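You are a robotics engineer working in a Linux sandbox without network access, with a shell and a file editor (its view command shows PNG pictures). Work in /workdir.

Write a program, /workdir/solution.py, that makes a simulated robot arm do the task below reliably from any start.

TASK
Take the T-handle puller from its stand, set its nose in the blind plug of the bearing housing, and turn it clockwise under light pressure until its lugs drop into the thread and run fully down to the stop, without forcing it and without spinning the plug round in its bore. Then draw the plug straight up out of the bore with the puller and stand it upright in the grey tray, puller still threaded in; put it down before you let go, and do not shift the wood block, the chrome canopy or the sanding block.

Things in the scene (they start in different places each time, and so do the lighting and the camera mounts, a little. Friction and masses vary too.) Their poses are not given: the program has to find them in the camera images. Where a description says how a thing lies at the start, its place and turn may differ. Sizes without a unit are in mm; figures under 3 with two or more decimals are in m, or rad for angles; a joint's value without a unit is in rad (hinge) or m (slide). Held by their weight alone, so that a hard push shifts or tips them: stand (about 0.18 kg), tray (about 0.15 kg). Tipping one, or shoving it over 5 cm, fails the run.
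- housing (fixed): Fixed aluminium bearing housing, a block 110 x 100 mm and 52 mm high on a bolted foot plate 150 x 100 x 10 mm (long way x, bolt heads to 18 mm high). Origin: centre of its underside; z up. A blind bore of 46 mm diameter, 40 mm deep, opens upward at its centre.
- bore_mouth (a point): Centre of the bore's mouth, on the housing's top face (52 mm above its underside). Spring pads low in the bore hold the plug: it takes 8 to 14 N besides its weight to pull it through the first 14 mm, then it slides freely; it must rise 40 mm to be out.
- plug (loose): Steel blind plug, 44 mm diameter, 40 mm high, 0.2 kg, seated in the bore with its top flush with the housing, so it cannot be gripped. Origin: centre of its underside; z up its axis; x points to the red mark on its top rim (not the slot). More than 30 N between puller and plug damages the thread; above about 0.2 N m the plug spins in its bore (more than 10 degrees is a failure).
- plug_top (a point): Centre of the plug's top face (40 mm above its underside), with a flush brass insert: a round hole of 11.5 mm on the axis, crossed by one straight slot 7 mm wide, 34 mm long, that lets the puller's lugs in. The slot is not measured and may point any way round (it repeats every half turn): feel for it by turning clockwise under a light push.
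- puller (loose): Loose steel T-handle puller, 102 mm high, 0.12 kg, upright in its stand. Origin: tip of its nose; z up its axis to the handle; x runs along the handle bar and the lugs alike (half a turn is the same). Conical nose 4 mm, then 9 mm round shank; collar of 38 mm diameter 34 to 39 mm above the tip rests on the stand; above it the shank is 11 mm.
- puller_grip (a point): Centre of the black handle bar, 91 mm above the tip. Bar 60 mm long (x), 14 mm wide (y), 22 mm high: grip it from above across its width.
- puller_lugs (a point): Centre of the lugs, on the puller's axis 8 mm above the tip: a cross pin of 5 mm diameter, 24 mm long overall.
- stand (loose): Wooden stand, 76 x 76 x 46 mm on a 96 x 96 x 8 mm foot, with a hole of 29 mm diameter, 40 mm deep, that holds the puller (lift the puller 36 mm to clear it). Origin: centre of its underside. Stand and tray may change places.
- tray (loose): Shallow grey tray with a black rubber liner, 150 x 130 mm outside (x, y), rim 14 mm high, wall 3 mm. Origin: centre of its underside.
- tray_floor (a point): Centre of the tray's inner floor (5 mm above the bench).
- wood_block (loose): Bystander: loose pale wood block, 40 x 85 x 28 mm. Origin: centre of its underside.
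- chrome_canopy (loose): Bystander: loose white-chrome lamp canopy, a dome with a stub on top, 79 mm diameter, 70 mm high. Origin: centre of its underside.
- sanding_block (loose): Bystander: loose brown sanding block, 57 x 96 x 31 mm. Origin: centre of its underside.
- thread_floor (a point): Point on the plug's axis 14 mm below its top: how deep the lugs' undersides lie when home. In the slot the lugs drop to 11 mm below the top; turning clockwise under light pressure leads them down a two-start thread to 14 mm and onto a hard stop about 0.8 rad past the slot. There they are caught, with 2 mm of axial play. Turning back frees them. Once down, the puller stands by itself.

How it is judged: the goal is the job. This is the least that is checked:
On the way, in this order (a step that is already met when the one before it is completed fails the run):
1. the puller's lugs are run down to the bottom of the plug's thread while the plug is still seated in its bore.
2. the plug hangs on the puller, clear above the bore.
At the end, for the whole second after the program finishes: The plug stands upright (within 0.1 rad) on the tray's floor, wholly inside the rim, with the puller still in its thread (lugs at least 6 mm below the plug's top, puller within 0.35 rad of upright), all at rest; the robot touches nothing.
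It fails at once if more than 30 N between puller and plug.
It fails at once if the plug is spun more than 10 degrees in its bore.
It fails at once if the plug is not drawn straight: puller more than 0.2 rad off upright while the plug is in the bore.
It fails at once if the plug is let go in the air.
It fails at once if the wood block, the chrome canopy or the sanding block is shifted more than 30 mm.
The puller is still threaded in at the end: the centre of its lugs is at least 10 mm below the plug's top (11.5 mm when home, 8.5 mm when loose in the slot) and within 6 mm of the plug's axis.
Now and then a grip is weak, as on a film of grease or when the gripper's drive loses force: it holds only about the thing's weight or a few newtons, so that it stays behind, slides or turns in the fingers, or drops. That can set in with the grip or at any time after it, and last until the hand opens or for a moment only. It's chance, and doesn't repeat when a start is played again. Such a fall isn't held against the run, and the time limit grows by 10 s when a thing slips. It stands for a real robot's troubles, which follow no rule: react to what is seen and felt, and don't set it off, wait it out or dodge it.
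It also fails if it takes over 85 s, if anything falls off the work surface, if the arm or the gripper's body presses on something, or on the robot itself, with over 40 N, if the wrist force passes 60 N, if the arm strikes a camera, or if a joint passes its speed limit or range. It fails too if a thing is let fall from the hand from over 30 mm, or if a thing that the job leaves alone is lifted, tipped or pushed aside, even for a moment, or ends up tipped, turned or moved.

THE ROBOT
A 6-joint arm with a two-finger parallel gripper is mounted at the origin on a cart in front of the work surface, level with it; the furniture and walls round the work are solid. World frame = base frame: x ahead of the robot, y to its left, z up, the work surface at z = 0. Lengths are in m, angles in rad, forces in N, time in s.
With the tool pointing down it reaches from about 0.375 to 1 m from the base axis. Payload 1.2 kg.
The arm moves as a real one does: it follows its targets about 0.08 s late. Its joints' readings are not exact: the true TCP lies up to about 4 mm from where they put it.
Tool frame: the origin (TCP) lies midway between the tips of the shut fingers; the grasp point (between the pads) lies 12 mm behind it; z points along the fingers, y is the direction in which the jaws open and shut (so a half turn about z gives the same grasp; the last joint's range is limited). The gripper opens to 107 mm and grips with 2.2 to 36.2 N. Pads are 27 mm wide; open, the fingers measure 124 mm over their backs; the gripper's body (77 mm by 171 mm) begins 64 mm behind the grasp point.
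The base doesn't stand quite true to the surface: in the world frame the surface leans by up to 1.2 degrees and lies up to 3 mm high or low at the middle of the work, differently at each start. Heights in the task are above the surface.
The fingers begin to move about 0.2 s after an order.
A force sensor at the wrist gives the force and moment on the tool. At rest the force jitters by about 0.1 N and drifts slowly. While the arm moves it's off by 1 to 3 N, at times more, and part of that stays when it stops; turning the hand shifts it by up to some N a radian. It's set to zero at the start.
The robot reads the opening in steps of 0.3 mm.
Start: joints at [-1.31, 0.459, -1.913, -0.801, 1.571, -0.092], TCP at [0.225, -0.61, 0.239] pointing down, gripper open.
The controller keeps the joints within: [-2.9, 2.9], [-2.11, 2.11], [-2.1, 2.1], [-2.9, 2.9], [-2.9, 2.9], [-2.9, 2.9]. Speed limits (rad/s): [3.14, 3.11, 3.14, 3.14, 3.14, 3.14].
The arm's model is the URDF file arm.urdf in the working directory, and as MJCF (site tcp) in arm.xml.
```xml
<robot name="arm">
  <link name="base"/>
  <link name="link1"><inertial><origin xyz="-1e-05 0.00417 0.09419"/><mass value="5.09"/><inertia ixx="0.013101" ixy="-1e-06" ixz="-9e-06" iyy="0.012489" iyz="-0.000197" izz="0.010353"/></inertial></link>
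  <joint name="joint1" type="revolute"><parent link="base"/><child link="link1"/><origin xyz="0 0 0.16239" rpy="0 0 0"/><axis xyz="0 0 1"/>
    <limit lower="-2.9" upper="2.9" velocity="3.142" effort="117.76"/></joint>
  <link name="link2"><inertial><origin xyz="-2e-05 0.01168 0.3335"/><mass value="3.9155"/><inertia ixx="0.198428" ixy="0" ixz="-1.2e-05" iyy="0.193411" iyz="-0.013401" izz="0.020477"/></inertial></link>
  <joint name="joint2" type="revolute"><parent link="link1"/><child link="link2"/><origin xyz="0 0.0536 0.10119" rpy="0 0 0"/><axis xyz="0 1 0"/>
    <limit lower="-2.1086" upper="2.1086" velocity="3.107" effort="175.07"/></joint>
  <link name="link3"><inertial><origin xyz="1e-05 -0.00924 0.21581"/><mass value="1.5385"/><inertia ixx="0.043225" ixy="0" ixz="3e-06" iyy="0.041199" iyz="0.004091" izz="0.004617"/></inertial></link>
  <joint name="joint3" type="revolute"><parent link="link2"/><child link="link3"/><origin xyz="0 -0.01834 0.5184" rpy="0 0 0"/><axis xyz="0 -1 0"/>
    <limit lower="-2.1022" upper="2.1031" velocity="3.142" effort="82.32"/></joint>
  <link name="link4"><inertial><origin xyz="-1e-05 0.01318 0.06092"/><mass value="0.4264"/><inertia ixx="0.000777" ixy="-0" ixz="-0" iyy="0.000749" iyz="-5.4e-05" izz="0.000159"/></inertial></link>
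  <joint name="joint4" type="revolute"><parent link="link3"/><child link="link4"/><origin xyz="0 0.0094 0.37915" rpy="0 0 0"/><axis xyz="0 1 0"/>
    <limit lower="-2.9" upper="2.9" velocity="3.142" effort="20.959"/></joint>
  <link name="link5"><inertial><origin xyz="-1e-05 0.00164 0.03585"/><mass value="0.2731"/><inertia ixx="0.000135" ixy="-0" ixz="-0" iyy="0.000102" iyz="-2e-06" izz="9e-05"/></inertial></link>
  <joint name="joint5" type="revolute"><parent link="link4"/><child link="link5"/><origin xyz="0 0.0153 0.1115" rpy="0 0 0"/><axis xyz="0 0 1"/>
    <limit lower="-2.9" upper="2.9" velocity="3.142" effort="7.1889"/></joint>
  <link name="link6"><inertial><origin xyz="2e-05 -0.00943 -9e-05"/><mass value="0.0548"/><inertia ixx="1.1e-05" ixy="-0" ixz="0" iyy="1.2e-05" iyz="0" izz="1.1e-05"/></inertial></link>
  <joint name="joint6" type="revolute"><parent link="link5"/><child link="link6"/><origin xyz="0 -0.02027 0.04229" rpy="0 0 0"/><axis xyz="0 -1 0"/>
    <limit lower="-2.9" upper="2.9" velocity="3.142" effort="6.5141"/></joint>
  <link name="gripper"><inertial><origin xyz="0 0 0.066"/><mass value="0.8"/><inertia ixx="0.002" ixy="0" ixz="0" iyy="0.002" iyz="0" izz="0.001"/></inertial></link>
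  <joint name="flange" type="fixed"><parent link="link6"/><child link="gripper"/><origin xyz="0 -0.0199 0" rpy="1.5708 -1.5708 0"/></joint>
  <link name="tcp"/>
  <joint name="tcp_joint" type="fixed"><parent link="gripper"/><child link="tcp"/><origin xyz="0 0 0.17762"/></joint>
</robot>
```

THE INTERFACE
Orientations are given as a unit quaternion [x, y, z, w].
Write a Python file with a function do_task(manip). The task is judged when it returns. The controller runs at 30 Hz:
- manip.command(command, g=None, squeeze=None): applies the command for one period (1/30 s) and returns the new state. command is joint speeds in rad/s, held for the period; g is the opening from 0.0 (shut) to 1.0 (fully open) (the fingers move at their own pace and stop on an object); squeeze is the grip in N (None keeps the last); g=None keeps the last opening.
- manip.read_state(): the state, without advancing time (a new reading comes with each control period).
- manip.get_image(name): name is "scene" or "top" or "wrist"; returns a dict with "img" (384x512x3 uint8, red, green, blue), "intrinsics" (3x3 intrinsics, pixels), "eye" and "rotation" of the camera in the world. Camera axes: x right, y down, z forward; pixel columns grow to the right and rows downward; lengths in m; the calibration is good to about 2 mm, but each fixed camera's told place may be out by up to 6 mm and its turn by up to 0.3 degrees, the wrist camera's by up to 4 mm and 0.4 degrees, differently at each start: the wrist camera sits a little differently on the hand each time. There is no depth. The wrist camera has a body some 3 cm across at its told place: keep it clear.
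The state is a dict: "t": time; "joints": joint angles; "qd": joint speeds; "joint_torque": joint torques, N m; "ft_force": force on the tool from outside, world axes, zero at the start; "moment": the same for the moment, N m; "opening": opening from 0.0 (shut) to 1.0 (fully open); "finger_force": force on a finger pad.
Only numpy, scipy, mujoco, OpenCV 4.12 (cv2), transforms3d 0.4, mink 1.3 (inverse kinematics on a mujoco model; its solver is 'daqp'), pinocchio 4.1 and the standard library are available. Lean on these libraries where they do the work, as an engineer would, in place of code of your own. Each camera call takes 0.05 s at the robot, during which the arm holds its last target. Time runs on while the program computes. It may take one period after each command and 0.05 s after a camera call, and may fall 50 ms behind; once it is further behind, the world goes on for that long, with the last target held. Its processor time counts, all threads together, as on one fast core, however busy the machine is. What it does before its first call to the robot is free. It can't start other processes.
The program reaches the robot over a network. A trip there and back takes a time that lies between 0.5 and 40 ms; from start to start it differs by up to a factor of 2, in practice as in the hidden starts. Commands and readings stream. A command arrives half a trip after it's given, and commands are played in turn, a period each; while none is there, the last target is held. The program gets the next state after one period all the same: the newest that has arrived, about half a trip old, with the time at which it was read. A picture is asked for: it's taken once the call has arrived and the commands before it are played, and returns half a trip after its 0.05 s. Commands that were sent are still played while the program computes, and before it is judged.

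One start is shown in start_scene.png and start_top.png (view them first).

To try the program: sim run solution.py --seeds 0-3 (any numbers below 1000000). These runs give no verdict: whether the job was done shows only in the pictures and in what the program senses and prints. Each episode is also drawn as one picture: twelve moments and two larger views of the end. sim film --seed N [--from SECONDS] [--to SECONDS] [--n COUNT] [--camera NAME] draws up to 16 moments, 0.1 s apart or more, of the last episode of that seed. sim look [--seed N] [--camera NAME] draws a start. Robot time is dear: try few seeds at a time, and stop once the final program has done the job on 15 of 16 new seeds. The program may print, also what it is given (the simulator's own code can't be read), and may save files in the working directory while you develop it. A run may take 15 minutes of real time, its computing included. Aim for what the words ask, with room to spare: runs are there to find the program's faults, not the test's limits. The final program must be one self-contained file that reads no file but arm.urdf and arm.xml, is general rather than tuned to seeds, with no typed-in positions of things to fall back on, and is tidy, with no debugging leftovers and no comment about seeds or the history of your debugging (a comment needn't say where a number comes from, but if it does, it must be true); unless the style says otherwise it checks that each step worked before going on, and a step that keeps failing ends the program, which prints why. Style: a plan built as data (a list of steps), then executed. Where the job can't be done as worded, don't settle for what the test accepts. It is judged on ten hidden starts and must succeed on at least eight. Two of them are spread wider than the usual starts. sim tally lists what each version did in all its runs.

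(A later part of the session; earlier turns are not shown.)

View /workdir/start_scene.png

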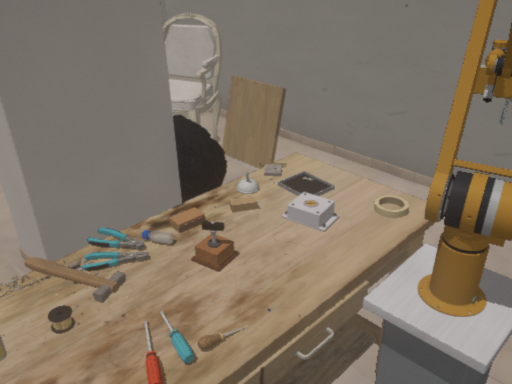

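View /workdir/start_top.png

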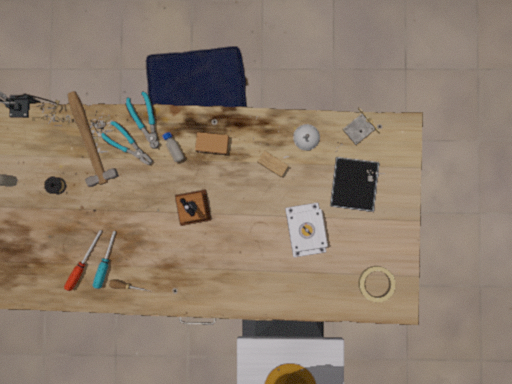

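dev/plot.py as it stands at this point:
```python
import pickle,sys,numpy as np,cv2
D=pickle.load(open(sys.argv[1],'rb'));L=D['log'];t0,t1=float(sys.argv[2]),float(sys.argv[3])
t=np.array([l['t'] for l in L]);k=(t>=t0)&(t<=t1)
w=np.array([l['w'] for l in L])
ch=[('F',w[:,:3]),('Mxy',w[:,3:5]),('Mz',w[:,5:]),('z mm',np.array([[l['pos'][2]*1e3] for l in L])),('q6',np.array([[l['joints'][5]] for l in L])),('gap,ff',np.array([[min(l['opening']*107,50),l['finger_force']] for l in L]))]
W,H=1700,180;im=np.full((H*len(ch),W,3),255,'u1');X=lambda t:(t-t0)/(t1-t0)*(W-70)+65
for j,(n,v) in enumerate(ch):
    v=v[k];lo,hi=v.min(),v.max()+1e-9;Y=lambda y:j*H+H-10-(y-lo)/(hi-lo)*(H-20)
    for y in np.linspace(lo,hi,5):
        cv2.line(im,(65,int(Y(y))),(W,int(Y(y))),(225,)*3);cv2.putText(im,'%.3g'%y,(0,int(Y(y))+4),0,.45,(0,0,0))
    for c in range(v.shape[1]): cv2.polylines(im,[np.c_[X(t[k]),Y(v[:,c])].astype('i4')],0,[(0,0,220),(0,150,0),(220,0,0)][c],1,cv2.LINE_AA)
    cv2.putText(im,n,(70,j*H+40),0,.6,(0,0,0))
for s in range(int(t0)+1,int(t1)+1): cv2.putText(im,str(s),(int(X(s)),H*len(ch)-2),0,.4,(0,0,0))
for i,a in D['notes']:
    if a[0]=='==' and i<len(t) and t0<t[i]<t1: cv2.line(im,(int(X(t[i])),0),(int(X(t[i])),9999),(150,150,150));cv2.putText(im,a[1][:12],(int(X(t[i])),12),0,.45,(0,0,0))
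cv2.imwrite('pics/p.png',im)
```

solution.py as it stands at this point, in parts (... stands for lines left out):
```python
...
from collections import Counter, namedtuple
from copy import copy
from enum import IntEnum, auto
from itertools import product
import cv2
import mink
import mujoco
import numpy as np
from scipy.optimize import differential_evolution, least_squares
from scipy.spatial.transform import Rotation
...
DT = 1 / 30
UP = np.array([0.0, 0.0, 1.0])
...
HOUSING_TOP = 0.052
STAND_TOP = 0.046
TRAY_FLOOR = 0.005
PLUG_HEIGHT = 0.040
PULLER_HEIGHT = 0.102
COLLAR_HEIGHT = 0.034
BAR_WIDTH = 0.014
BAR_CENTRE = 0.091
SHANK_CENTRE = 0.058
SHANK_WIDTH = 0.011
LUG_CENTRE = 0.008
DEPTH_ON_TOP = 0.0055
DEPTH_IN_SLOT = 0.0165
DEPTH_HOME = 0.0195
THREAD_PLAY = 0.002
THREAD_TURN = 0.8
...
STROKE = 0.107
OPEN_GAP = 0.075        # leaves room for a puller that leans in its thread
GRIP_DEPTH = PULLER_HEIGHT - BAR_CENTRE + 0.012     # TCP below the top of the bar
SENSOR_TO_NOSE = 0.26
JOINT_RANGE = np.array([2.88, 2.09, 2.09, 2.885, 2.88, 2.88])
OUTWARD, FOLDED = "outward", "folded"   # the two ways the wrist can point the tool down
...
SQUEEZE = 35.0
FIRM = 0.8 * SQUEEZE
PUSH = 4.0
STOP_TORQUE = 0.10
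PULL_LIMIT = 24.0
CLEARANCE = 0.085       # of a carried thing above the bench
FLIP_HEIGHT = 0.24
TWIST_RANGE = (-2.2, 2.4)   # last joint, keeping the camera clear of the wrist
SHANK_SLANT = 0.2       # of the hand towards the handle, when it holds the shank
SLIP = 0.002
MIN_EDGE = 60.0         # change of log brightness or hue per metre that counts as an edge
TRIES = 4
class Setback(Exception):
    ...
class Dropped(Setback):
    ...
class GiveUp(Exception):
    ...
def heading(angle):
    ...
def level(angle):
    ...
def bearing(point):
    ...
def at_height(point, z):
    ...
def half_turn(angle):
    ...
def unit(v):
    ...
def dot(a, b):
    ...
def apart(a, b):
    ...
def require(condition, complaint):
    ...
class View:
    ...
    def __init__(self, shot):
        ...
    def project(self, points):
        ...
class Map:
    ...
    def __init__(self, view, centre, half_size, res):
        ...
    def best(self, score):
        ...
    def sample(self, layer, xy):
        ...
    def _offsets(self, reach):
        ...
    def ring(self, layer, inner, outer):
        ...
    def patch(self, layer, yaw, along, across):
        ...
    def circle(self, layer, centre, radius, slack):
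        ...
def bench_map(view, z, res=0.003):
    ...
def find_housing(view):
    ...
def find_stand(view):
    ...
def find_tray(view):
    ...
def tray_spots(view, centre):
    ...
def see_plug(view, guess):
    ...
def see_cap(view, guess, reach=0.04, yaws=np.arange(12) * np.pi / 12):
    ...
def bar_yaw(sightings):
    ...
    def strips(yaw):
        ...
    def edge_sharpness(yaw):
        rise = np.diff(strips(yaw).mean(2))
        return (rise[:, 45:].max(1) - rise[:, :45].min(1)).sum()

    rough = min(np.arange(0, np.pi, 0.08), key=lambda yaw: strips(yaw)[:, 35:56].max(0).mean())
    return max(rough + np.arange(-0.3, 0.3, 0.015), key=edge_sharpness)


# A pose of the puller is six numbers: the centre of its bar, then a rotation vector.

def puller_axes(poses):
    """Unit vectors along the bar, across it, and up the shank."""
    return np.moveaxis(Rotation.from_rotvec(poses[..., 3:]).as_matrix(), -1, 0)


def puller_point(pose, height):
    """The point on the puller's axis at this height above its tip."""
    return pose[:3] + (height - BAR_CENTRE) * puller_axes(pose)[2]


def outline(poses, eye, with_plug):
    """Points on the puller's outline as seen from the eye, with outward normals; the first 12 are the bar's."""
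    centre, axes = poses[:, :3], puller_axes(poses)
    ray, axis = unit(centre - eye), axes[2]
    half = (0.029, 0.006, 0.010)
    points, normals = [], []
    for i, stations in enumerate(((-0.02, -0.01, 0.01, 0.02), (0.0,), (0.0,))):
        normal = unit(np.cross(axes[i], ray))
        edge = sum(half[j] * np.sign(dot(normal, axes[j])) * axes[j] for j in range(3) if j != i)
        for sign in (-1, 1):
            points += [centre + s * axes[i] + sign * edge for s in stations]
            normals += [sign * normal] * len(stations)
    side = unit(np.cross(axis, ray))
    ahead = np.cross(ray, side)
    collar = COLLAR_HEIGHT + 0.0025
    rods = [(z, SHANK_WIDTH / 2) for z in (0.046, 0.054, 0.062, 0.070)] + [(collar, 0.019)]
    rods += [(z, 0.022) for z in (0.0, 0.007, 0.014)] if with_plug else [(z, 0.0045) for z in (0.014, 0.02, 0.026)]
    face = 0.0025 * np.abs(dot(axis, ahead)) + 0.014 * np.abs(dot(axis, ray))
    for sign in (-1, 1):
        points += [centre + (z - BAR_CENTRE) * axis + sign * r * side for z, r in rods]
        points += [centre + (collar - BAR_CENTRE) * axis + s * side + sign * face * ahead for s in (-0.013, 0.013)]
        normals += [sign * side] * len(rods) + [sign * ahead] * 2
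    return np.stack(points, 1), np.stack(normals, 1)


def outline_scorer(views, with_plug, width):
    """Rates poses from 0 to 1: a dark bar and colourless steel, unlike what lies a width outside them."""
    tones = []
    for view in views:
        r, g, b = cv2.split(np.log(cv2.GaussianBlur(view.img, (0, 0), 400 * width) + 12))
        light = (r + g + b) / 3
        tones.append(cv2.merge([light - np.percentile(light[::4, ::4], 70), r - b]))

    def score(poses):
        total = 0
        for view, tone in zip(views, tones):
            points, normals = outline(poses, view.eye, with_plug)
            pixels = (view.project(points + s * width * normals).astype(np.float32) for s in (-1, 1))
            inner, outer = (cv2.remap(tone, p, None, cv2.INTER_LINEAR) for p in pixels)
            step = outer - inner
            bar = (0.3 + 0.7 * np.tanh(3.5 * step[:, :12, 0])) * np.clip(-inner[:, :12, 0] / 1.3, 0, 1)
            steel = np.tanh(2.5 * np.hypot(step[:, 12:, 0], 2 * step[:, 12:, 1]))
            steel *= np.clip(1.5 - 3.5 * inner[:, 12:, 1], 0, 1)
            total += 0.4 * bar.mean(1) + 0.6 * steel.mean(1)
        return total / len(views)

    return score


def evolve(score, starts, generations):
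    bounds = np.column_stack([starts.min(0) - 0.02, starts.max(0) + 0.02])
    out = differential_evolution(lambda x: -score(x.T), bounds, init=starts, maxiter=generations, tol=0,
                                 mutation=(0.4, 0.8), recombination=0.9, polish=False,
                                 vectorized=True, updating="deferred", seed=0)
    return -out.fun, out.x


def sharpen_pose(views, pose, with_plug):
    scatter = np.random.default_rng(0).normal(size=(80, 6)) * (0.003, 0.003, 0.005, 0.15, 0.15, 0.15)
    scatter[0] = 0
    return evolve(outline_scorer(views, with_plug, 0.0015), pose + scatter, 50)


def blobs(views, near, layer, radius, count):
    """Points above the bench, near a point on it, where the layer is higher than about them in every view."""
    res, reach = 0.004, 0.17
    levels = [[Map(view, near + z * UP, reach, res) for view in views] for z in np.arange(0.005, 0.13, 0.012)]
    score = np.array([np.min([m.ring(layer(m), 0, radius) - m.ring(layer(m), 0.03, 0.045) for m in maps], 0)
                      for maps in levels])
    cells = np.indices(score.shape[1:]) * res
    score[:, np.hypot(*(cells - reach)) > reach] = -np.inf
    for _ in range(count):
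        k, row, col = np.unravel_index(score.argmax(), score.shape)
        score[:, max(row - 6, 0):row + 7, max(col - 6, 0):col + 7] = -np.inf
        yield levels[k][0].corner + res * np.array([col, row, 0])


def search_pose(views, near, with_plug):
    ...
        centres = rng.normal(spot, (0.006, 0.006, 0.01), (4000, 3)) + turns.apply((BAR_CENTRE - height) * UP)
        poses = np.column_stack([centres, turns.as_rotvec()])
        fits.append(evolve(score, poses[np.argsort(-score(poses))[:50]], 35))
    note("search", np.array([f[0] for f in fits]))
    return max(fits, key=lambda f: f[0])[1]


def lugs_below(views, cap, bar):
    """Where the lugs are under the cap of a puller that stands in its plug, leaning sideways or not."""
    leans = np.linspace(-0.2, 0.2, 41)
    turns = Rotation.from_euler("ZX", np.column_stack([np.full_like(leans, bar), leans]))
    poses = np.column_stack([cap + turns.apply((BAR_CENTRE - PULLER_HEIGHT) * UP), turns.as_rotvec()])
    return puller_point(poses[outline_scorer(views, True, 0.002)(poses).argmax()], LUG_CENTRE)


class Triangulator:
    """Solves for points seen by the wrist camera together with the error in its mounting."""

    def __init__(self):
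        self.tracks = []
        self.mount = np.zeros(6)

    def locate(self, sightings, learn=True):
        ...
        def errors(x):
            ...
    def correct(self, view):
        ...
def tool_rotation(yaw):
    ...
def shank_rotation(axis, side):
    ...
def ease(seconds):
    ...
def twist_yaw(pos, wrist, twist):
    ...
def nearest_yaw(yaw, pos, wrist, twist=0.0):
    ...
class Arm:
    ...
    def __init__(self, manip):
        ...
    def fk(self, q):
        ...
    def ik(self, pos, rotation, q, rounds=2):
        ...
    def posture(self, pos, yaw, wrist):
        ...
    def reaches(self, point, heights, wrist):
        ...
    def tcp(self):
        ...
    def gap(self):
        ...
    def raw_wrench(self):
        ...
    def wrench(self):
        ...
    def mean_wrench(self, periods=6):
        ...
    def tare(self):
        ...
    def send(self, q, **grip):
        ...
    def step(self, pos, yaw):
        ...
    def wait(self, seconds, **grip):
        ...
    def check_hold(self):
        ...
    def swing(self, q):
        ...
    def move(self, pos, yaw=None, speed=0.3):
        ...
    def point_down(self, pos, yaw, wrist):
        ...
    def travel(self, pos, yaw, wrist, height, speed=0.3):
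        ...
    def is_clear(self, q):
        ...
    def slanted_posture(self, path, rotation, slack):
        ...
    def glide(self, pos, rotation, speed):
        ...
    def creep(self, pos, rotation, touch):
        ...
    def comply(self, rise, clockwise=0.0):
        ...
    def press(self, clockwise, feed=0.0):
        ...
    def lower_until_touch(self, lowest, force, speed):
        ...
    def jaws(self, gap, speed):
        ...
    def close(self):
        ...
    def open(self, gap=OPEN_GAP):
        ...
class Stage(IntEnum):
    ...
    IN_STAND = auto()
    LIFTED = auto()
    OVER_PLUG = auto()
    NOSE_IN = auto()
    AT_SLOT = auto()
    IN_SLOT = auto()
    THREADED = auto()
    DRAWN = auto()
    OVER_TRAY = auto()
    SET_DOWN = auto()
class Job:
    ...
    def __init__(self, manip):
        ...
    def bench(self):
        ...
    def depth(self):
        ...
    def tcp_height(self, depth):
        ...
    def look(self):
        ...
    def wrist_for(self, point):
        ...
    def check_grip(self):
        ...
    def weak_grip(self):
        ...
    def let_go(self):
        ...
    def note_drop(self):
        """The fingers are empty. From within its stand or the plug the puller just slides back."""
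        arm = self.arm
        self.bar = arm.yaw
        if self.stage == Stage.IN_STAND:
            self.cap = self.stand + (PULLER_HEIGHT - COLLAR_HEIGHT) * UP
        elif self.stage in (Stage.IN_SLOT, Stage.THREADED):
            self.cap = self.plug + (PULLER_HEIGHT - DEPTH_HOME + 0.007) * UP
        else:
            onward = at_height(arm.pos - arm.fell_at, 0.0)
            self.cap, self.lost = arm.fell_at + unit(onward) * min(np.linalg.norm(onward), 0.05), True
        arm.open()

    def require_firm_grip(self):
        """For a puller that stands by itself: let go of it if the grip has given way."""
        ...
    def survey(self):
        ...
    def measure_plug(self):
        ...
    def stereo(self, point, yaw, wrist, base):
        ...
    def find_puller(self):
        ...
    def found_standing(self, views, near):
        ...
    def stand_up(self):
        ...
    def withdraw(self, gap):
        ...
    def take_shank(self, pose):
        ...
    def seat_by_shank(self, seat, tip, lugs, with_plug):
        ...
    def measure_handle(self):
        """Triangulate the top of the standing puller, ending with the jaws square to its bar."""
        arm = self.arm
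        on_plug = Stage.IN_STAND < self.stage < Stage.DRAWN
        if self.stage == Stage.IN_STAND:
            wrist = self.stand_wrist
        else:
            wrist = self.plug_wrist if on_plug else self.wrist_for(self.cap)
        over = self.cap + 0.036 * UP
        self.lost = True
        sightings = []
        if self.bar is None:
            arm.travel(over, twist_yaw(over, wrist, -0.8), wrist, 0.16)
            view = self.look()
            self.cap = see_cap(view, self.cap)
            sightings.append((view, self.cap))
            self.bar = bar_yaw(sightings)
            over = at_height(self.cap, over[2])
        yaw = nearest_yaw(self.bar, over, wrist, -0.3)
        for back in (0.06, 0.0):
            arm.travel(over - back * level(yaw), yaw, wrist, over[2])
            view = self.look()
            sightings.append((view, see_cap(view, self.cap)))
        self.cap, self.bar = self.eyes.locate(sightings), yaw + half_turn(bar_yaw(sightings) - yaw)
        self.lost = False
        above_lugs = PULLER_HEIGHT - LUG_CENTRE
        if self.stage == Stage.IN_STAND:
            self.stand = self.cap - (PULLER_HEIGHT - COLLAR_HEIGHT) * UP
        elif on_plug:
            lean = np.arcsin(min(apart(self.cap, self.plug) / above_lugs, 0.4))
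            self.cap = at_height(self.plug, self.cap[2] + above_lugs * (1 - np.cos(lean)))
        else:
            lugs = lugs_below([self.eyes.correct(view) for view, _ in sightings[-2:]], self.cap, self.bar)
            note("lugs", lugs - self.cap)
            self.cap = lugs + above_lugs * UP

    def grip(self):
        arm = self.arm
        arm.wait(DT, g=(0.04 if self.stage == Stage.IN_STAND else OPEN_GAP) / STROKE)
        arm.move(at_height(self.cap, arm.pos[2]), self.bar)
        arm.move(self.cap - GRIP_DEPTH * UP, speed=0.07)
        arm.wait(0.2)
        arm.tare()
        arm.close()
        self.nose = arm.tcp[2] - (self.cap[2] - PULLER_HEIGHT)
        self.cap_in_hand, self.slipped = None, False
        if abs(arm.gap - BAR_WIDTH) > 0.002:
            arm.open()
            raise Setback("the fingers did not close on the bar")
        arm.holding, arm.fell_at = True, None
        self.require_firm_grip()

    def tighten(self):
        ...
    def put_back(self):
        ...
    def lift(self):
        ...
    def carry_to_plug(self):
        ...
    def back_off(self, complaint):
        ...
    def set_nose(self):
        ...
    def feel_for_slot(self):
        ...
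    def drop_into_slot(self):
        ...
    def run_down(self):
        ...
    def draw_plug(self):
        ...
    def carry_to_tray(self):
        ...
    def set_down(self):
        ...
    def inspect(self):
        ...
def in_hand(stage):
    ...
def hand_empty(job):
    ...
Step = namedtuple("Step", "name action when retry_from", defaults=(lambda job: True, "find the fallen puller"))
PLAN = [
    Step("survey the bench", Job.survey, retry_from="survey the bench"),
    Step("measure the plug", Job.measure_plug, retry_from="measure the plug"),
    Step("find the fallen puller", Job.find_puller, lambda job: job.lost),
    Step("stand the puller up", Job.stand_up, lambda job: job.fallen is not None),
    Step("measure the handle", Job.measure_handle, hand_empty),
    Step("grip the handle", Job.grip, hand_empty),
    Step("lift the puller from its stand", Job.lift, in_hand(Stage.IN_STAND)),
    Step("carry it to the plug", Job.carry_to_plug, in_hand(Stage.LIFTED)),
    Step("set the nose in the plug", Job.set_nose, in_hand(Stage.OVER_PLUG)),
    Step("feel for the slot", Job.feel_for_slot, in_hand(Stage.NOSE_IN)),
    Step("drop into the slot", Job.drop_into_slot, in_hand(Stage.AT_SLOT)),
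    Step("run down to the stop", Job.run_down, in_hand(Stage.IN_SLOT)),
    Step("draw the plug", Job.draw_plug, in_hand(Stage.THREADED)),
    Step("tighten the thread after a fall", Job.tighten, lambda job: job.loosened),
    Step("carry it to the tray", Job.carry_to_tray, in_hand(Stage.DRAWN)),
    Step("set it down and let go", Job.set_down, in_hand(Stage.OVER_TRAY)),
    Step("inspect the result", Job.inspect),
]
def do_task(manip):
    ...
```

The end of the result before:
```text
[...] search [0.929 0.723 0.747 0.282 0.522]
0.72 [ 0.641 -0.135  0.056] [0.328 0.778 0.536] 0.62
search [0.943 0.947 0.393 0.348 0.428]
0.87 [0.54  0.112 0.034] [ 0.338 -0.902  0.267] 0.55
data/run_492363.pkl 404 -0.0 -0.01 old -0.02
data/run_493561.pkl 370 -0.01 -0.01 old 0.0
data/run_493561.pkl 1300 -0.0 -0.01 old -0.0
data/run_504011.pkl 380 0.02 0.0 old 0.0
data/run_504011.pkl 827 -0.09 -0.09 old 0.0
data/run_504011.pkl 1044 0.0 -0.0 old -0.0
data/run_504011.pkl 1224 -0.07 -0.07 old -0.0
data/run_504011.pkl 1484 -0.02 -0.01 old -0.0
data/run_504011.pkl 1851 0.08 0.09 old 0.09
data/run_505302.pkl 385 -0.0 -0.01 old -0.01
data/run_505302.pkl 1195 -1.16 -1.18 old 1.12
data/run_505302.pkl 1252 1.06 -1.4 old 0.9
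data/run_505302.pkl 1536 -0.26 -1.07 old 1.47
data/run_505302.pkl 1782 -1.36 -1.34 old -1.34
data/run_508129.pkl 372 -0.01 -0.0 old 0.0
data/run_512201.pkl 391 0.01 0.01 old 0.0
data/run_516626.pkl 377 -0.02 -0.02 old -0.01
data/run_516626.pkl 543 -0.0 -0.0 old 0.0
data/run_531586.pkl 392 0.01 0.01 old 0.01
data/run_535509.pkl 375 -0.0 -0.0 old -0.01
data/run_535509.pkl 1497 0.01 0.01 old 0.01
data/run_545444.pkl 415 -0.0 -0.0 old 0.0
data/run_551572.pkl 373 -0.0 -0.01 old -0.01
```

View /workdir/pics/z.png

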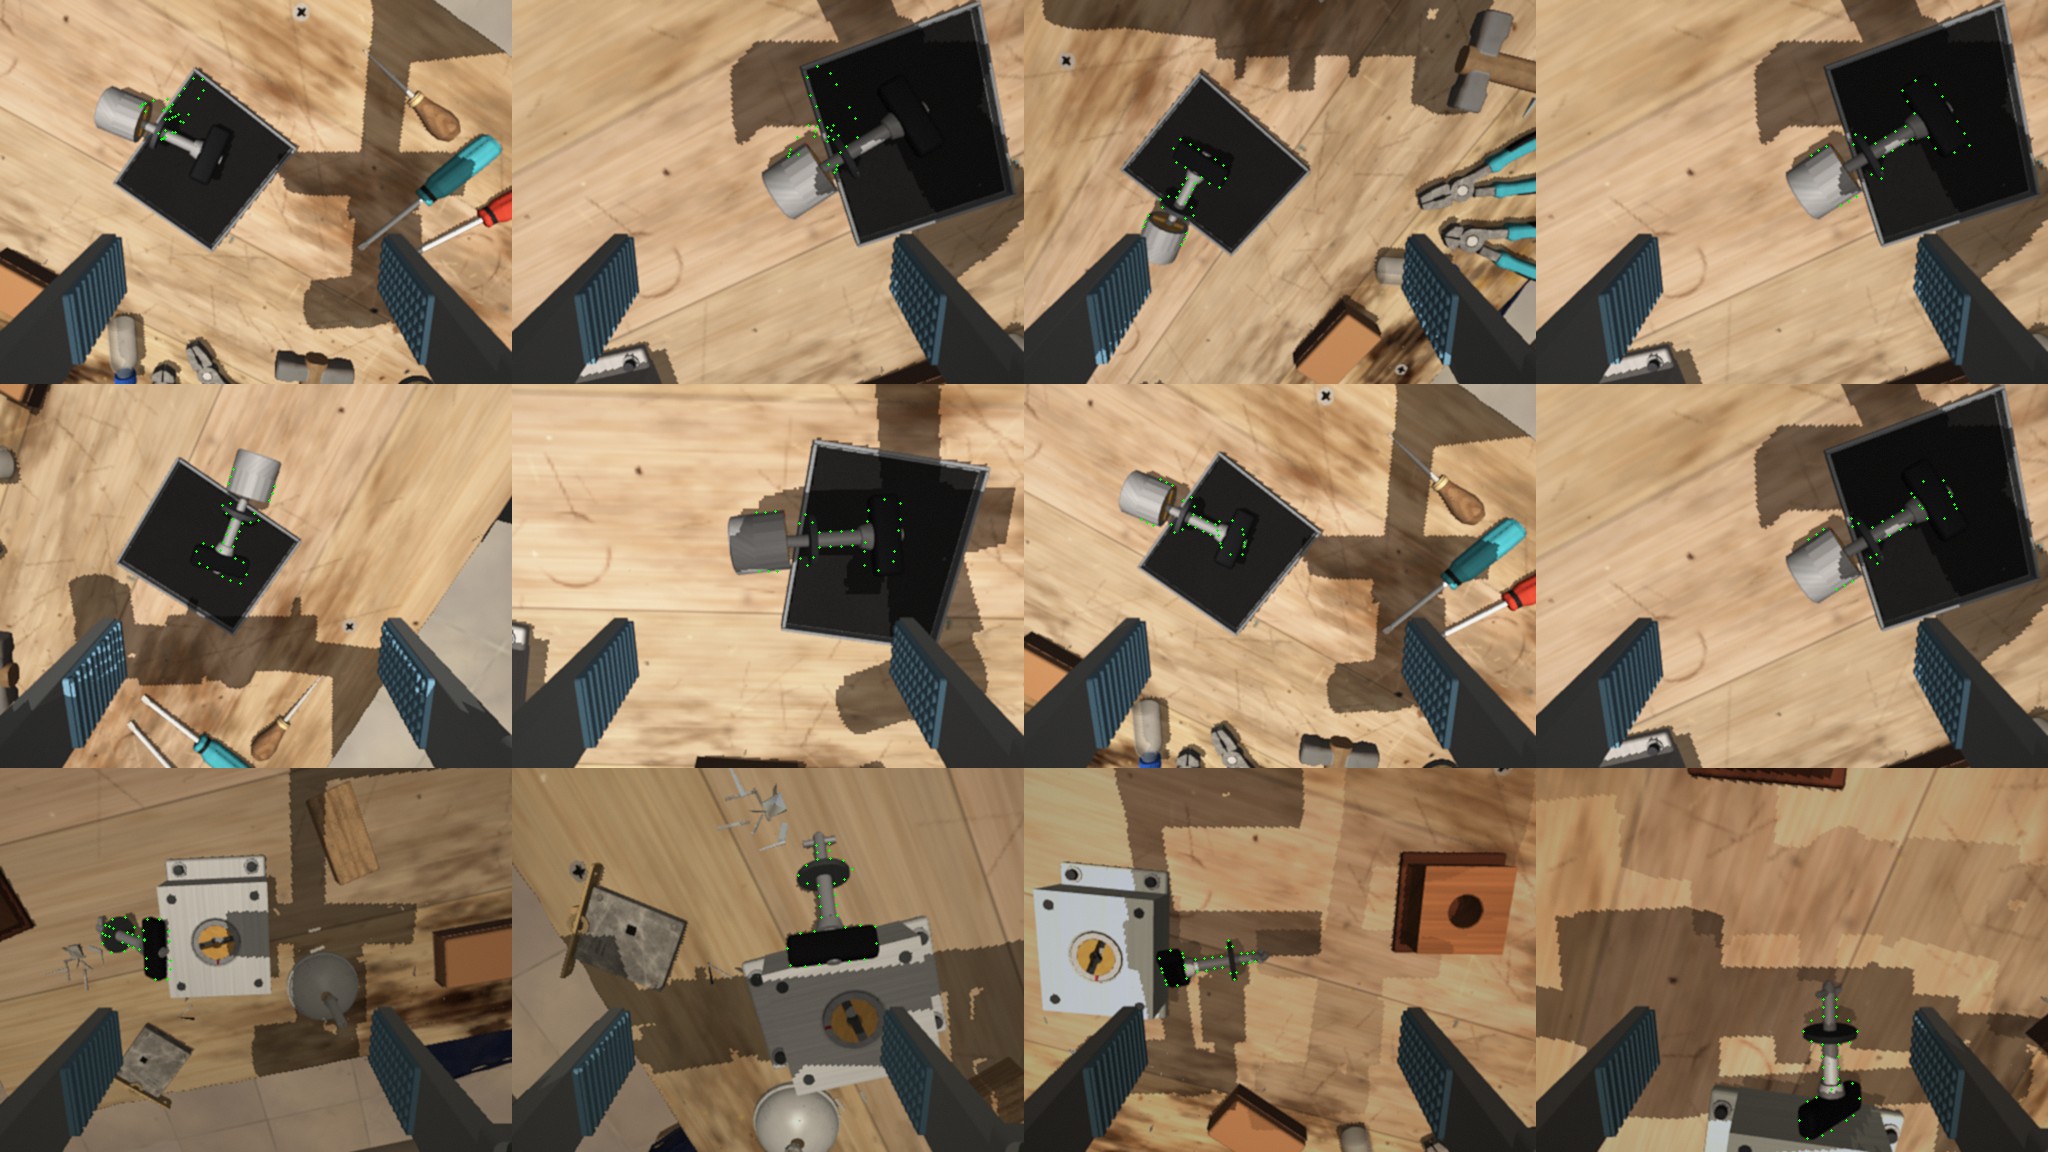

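```bash
cd /workdir; python3 - <<'E'
exec(open('dev/ed.py').read())
between("def outline(","def outline_scorer(",'''def outline(poses, eye, with_plug):
    """The puller's outline as seen from the eye: points, outward normals, and the part each belongs to."""
    centre, axes = poses[:, :3], puller_axes(poses)
    ray, axis = unit(centre - eye), axes[2]
    half = (0.029, 0.006, 0.010)
    marks = []
    for i, stations in enumerate(((-0.02, -0.01, 0.01, 0.02), (0.0,), (0.0,))):
        normal = unit(np.cross(axes[i], ray))
        edge = sum(half[j] * np.sign(dot(normal, axes[j])) * axes[j] for j in range(3) if j != i)
        marks += [(centre + s * axes[i] + sign * edge, sign * normal, "bar") for s in stations for sign in (-1, 1)]
    side = unit(np.cross(axis, ray))
    ahead = np.cross(ray, side)
    rounds = [("steel", SHANK_CENTRE, SHANK_WIDTH / 2, (-0.012, -0.004, 0.004, 0.012), None),
              ("collar", COLLAR_HEIGHT + 0.0025, 0.019, (0.0,), 0.0025),
              ("steel", 0.0, 0.022, (-0.006, 0.003, 0.012), PLUG_HEIGHT / 2) if with_plug else
              ("steel", 0.02, 0.0045, (-0.006, 0.0, 0.006), None)]
    for (part, height, radius, stations, half_length), sign in product(rounds, (-1, 1)):
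        middle = centre + (height - BAR_CENTRE) * axis
        marks += [(middle + s * axis + sign * radius * side, sign * side, part) for s in stations]
        if half_length:
            face = half_length * np.abs(dot(axis, ahead)) + 0.75 * radius * np.abs(dot(axis, ray))
            marks += [(middle + s * radius * side + sign * face * ahead, sign * ahead, part) for s in (-0.66, 0.66)]
    points, normals, parts = zip(*marks)
    return np.stack(points, 1), np.stack(normals, 1), np.array(parts)


''')
between("            points, normals = outline(","        return total / len(views)",'''            points, normals, parts = outline(poses, view.eye, with_plug)
            pixels = (view.project(points + s * width * normals).astype(np.float32) for s in (-1, 1))
            inner, outer = (cv2.remap(tone, p, None, cv2.INTER_LINEAR) for p in pixels)
            (light, warm), (lighter, warmer) = np.moveaxis(inner, 2, 0), np.moveaxis(outer - inner, 2, 0)
            black = (0.3 + 0.7 * np.tanh(3.5 * lighter)) * np.clip(-light / 1.3, 0, 1)
            grey = np.tanh(2.5 * np.hypot(lighter, 2 * warmer)) * np.clip(1.5 - 3.5 * warm, 0, 1)
            steel = grey * np.clip(2 * (light + 1.5), 0, 1)
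            total += np.select([parts == "bar", parts == "collar"], [black, grey], steel).mean(1)
''')
rep("pose + scatter, 50)","pose + scatter, 70)")
rep("(0.003, 0.003, 0.005, 0.15","(0.004, 0.004, 0.005, 0.15")
save()
E
OMP_NUM_THREADS=1 python3 dev/t10.py | head -12; cat > dev/t11.py <<'E'
exec(open('solution.py').read())
import pickle,glob
note=lambda *a:0
np.set_printoptions(precision=4,suppress=True)
for f in ('data/run_493561.pkl','data/run_505302.pkl'):
    D=pickle.load(open(f,'rb'))
    for i,a in D['notes']:
        if a[0]=='located': cap=a[1]
        if a[0]=='lugs':
            S=[View(s) for s in D['shots'] if s['name']=='wrist' and s['i']<=i][-2:]
            si=[(v,see_cap(v,cap)) for v in S]; c=np.mean([p for v,p in si],0)
            print(a[1],lugs_below(S,c,bar_yaw(si))-c)
E
python3 dev/t11.py
```

View /workdir/pics/z.png

```text
search [0.526 0.636 0.502 0.526 0.519 0.677 0.389 0.46 ]
0.55 [0.456 0.334 0.001] [ 0.048  0.917 -0.395] 1.17
search [0.531 0.513 0.647 0.528 0.557 0.755 0.791 0.569]
0.64 [0.452 0.338 0.01 ] [-0.04   0.99  -0.138] 1.14
search [0.599 0.571 0.53  0.62  0.427 0.444 0.853 0.475]
0.66 [0.448 0.335 0.037] [-0.079  0.98   0.18 ] 1.13
search [0.509 0.634 0.497 0.504 0.54  0.786 0.408 0.451]
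0.66 [0.447 0.338 0.034] [-0.07   0.997  0.015] 1.12
search [0.928 0.927 0.688 0.275 0.508]
0.72 [ 0.642 -0.136  0.057] [0.335 0.768 0.546] 0.73
search [0.951 0.951 0.36  0.33  0.43 ]
0.87 [0.54  0.112 0.035] [ 0.337 -0.903  0.267] 0.65
[ 0.0098  0.0201 -0.0913] [ 0.0069  0.0143 -0.0926]
[-0.0099 -0.0158 -0.0921] [ 0.0022  0.0052 -0.0938]
[-0.      0.0066 -0.0938] [ 0.0175 -0.0029 -0.0923]
[ 0.0137  0.0032 -0.0929] [ 0.0055  0.0012 -0.0938]
```

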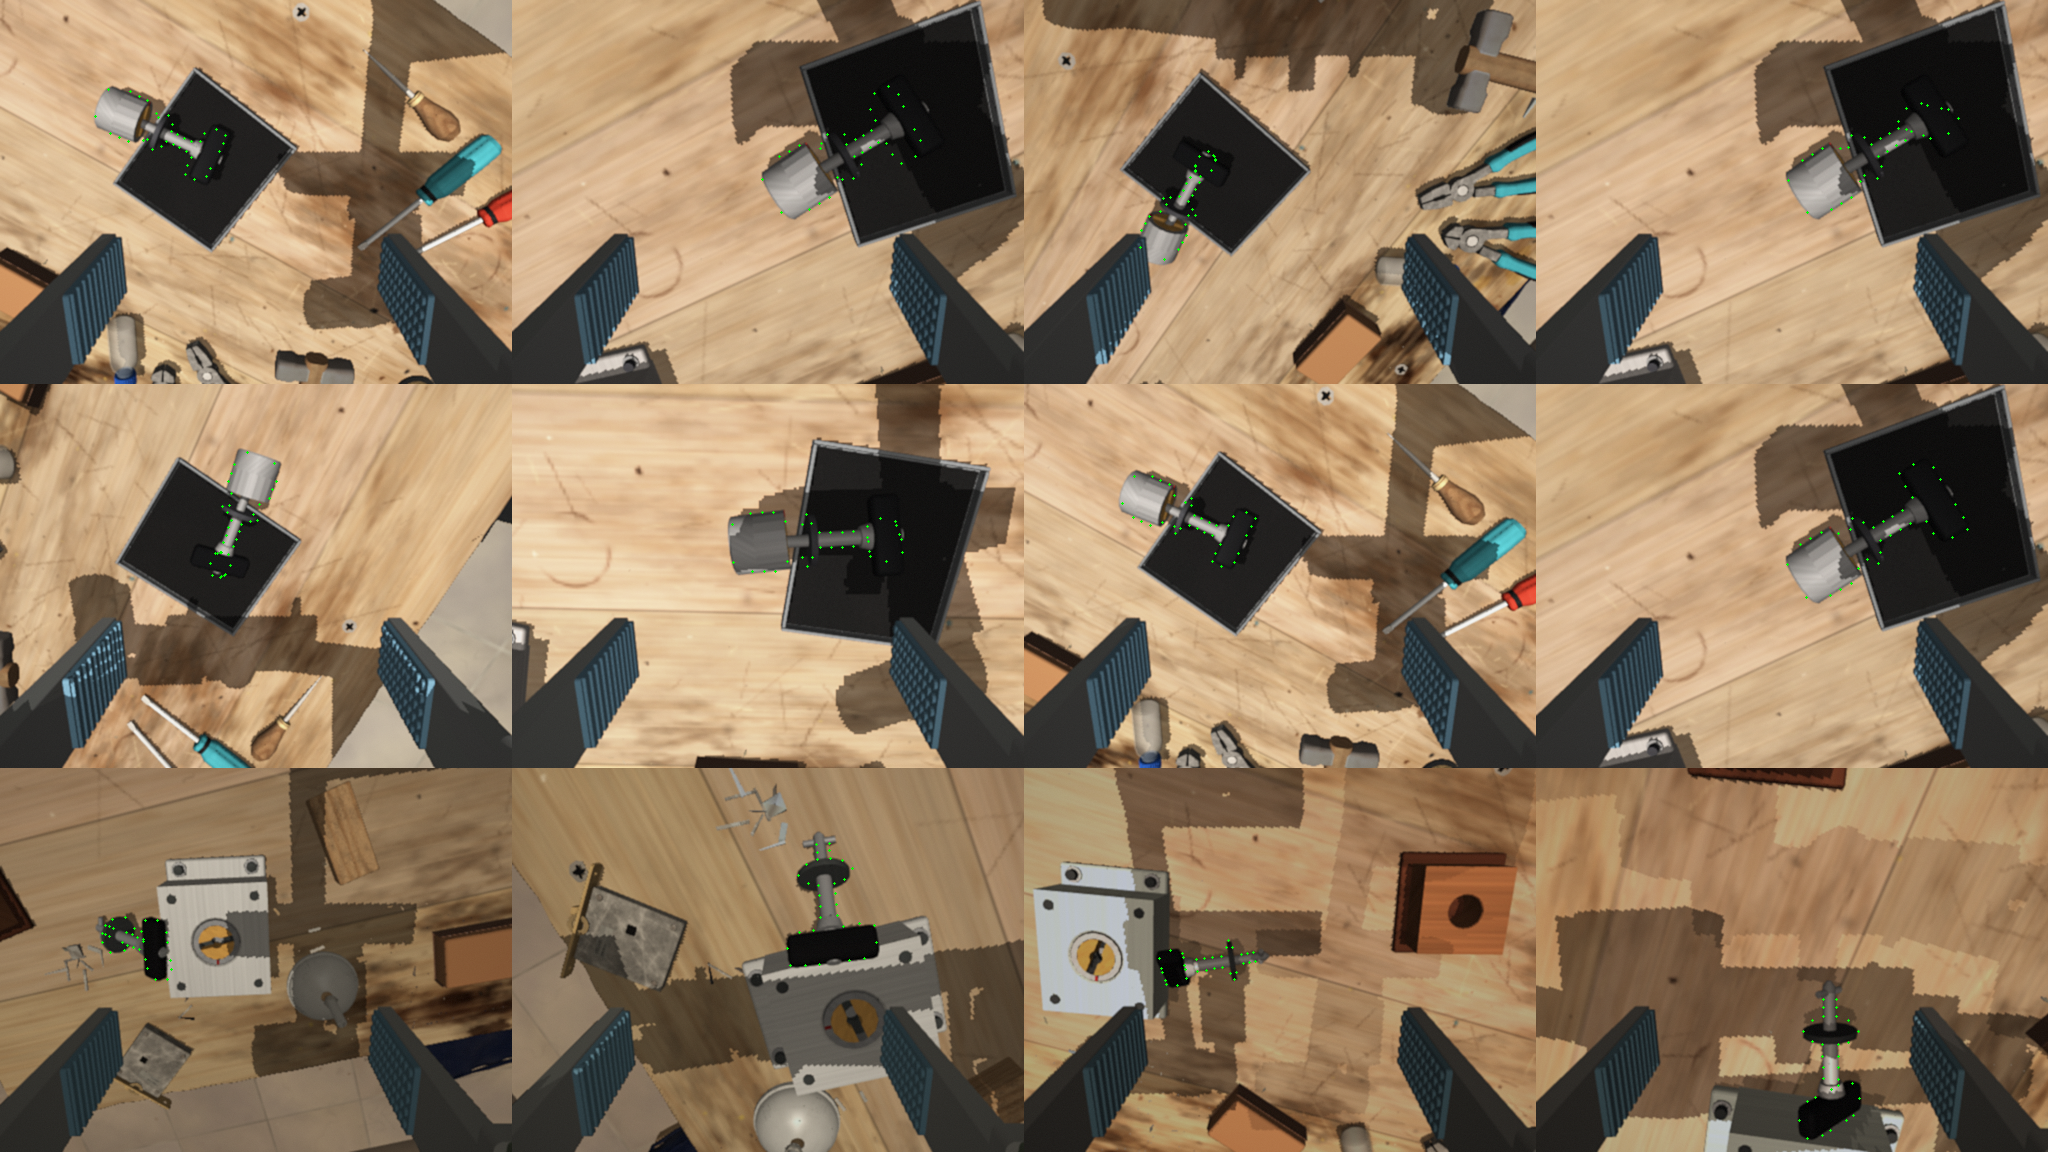

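```bash
cd /workdir; python3 - <<'E'
exec(open('dev/ed.py').read())
between("def lugs_below(","class Triangulator",'')
rep("# A pose of the puller",'''def see_plug_under(view, cap):
    """Centre of the steel rim of a plug in which the puller stands, leaning or not."""
    m = Map(view, cap - (PULLER_HEIGHT - DEPTH_HOME) * UP, 0.05, 0.0005)
    steel = m.light - 2 * m.warm
    score = m.ring(steel, 0.0185, 0.0215) - m.ring(steel, 0.023, 0.026)
    score[np.hypot(*(np.indices(score.shape) * m.res - 0.05)) > 0.022] = -9
    return m.best(score)[1]


# A pose of the puller''')
between("        above_lugs = PULLER","    def grip(self)",'''        if self.stage == Stage.IN_STAND:
            self.stand = self.cap - (PULLER_HEIGHT - COLLAR_HEIGHT) * UP
        else:
            # In the plug the puller may lean; aim for where its handle will be once it is upright.
            foot = self.plug if on_plug else see_plug_under(self.eyes.correct(sightings[-2][0]), self.cap)
            note("lugs", foot - self.cap)
            length = PULLER_HEIGHT - LUG_CENTRE
            lean = np.arcsin(min(apart(self.cap, foot) / length, 0.4))
            self.cap = at_height(foot, self.cap[2] + length * (1 - np.cos(lean)))

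''')
between("def sharpen_pose(","def blobs(",'''def sharpen_pose(views, pose, with_plug):
    scatter = np.random.default_rng(0).normal(size=(70, 6)) * (0.003, 0.003, 0.005, 0.12, 0.12, 0.12)
    scatter[0] = 0
    for width, spread in ((0.003, 2.0), (0.0015, 0.7)):
        fit, pose = evolve(outline_scorer(views, with_plug, width), pose + spread * scatter, 50)
    return fit, pose


''')
save()
E
cat > dev/t11.py <<'E'
exec(open('solution.py').read())
import pickle,glob
note=lambda *a:0
np.set_printoptions(precision=4,suppress=True)
ims=[]
for f in ('data/run_493561.pkl','data/run_505302.pkl'):
    D=pickle.load(open(f,'rb'))
    for i,a in D['notes']:
        if a[0]=='located': cap=a[1]
        if a[0]=='lugs':
            v=[View(s) for s in D['shots'] if s['name']=='wrist' and s['i']<=i][-2]
            c=see_cap(v,cap); p=see_plug_under(v,c); print(p-c,apart(p,c)); im=v.img[...,::-1].astype('u1')
            for u in v.project(p+np.c_[.022*heading(np.arange(20)*.314),np.zeros(20)]): cv2.circle(im,tuple(np.round(u).astype(int)),1,(0,255,0),-1)
            ims.append(im[:250,130:380])
cv2.imwrite('pics/p.png',cv2.resize(np.hstack(ims),None,fx=1.7,fy=1.7))
E
python3 dev/t11.py;OMP_NUM_THREADS=1 python3 dev/t10.py | head -12
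```

View /workdir/pics/p.png

```text
[ 0.01    0.015  -0.0825] 0.018027756377319907
[-0.0125 -0.013  -0.0825] 0.01803468879687145
[ 0.017   0.0025 -0.0825] 0.017182840277439597
[ 0.0215 -0.004  -0.0825] 0.021868927728629056
search [0.526 0.636 0.502 0.526 0.519 0.677 0.389 0.46 ]
0.55 [ 0.454  0.33  -0.009] [ 0.005  0.906 -0.424] 1.28
search [0.531 0.513 0.647 0.528 0.557 0.755 0.791 0.569]
0.63 [0.452 0.336 0.011] [-0.036  0.966 -0.255] 1.24
search [0.599 0.571 0.53  0.62  0.427 0.444 0.853 0.475]
0.66 [0.448 0.335 0.037] [-0.078  0.981  0.18 ] 1.25
search [0.509 0.634 0.497 0.504 0.54  0.786 0.408 0.451]
0.66 [0.447 0.338 0.033] [-0.07   0.998  0.012] 1.14
search [0.928 0.927 0.688 0.275 0.508]
0.72 [ 0.642 -0.136  0.057] [0.336 0.768 0.546] 0.8
search [0.951 0.951 0.36  0.33  0.43 ]
0.87 [0.54  0.112 0.035] [ 0.338 -0.902  0.269] 0.67
```

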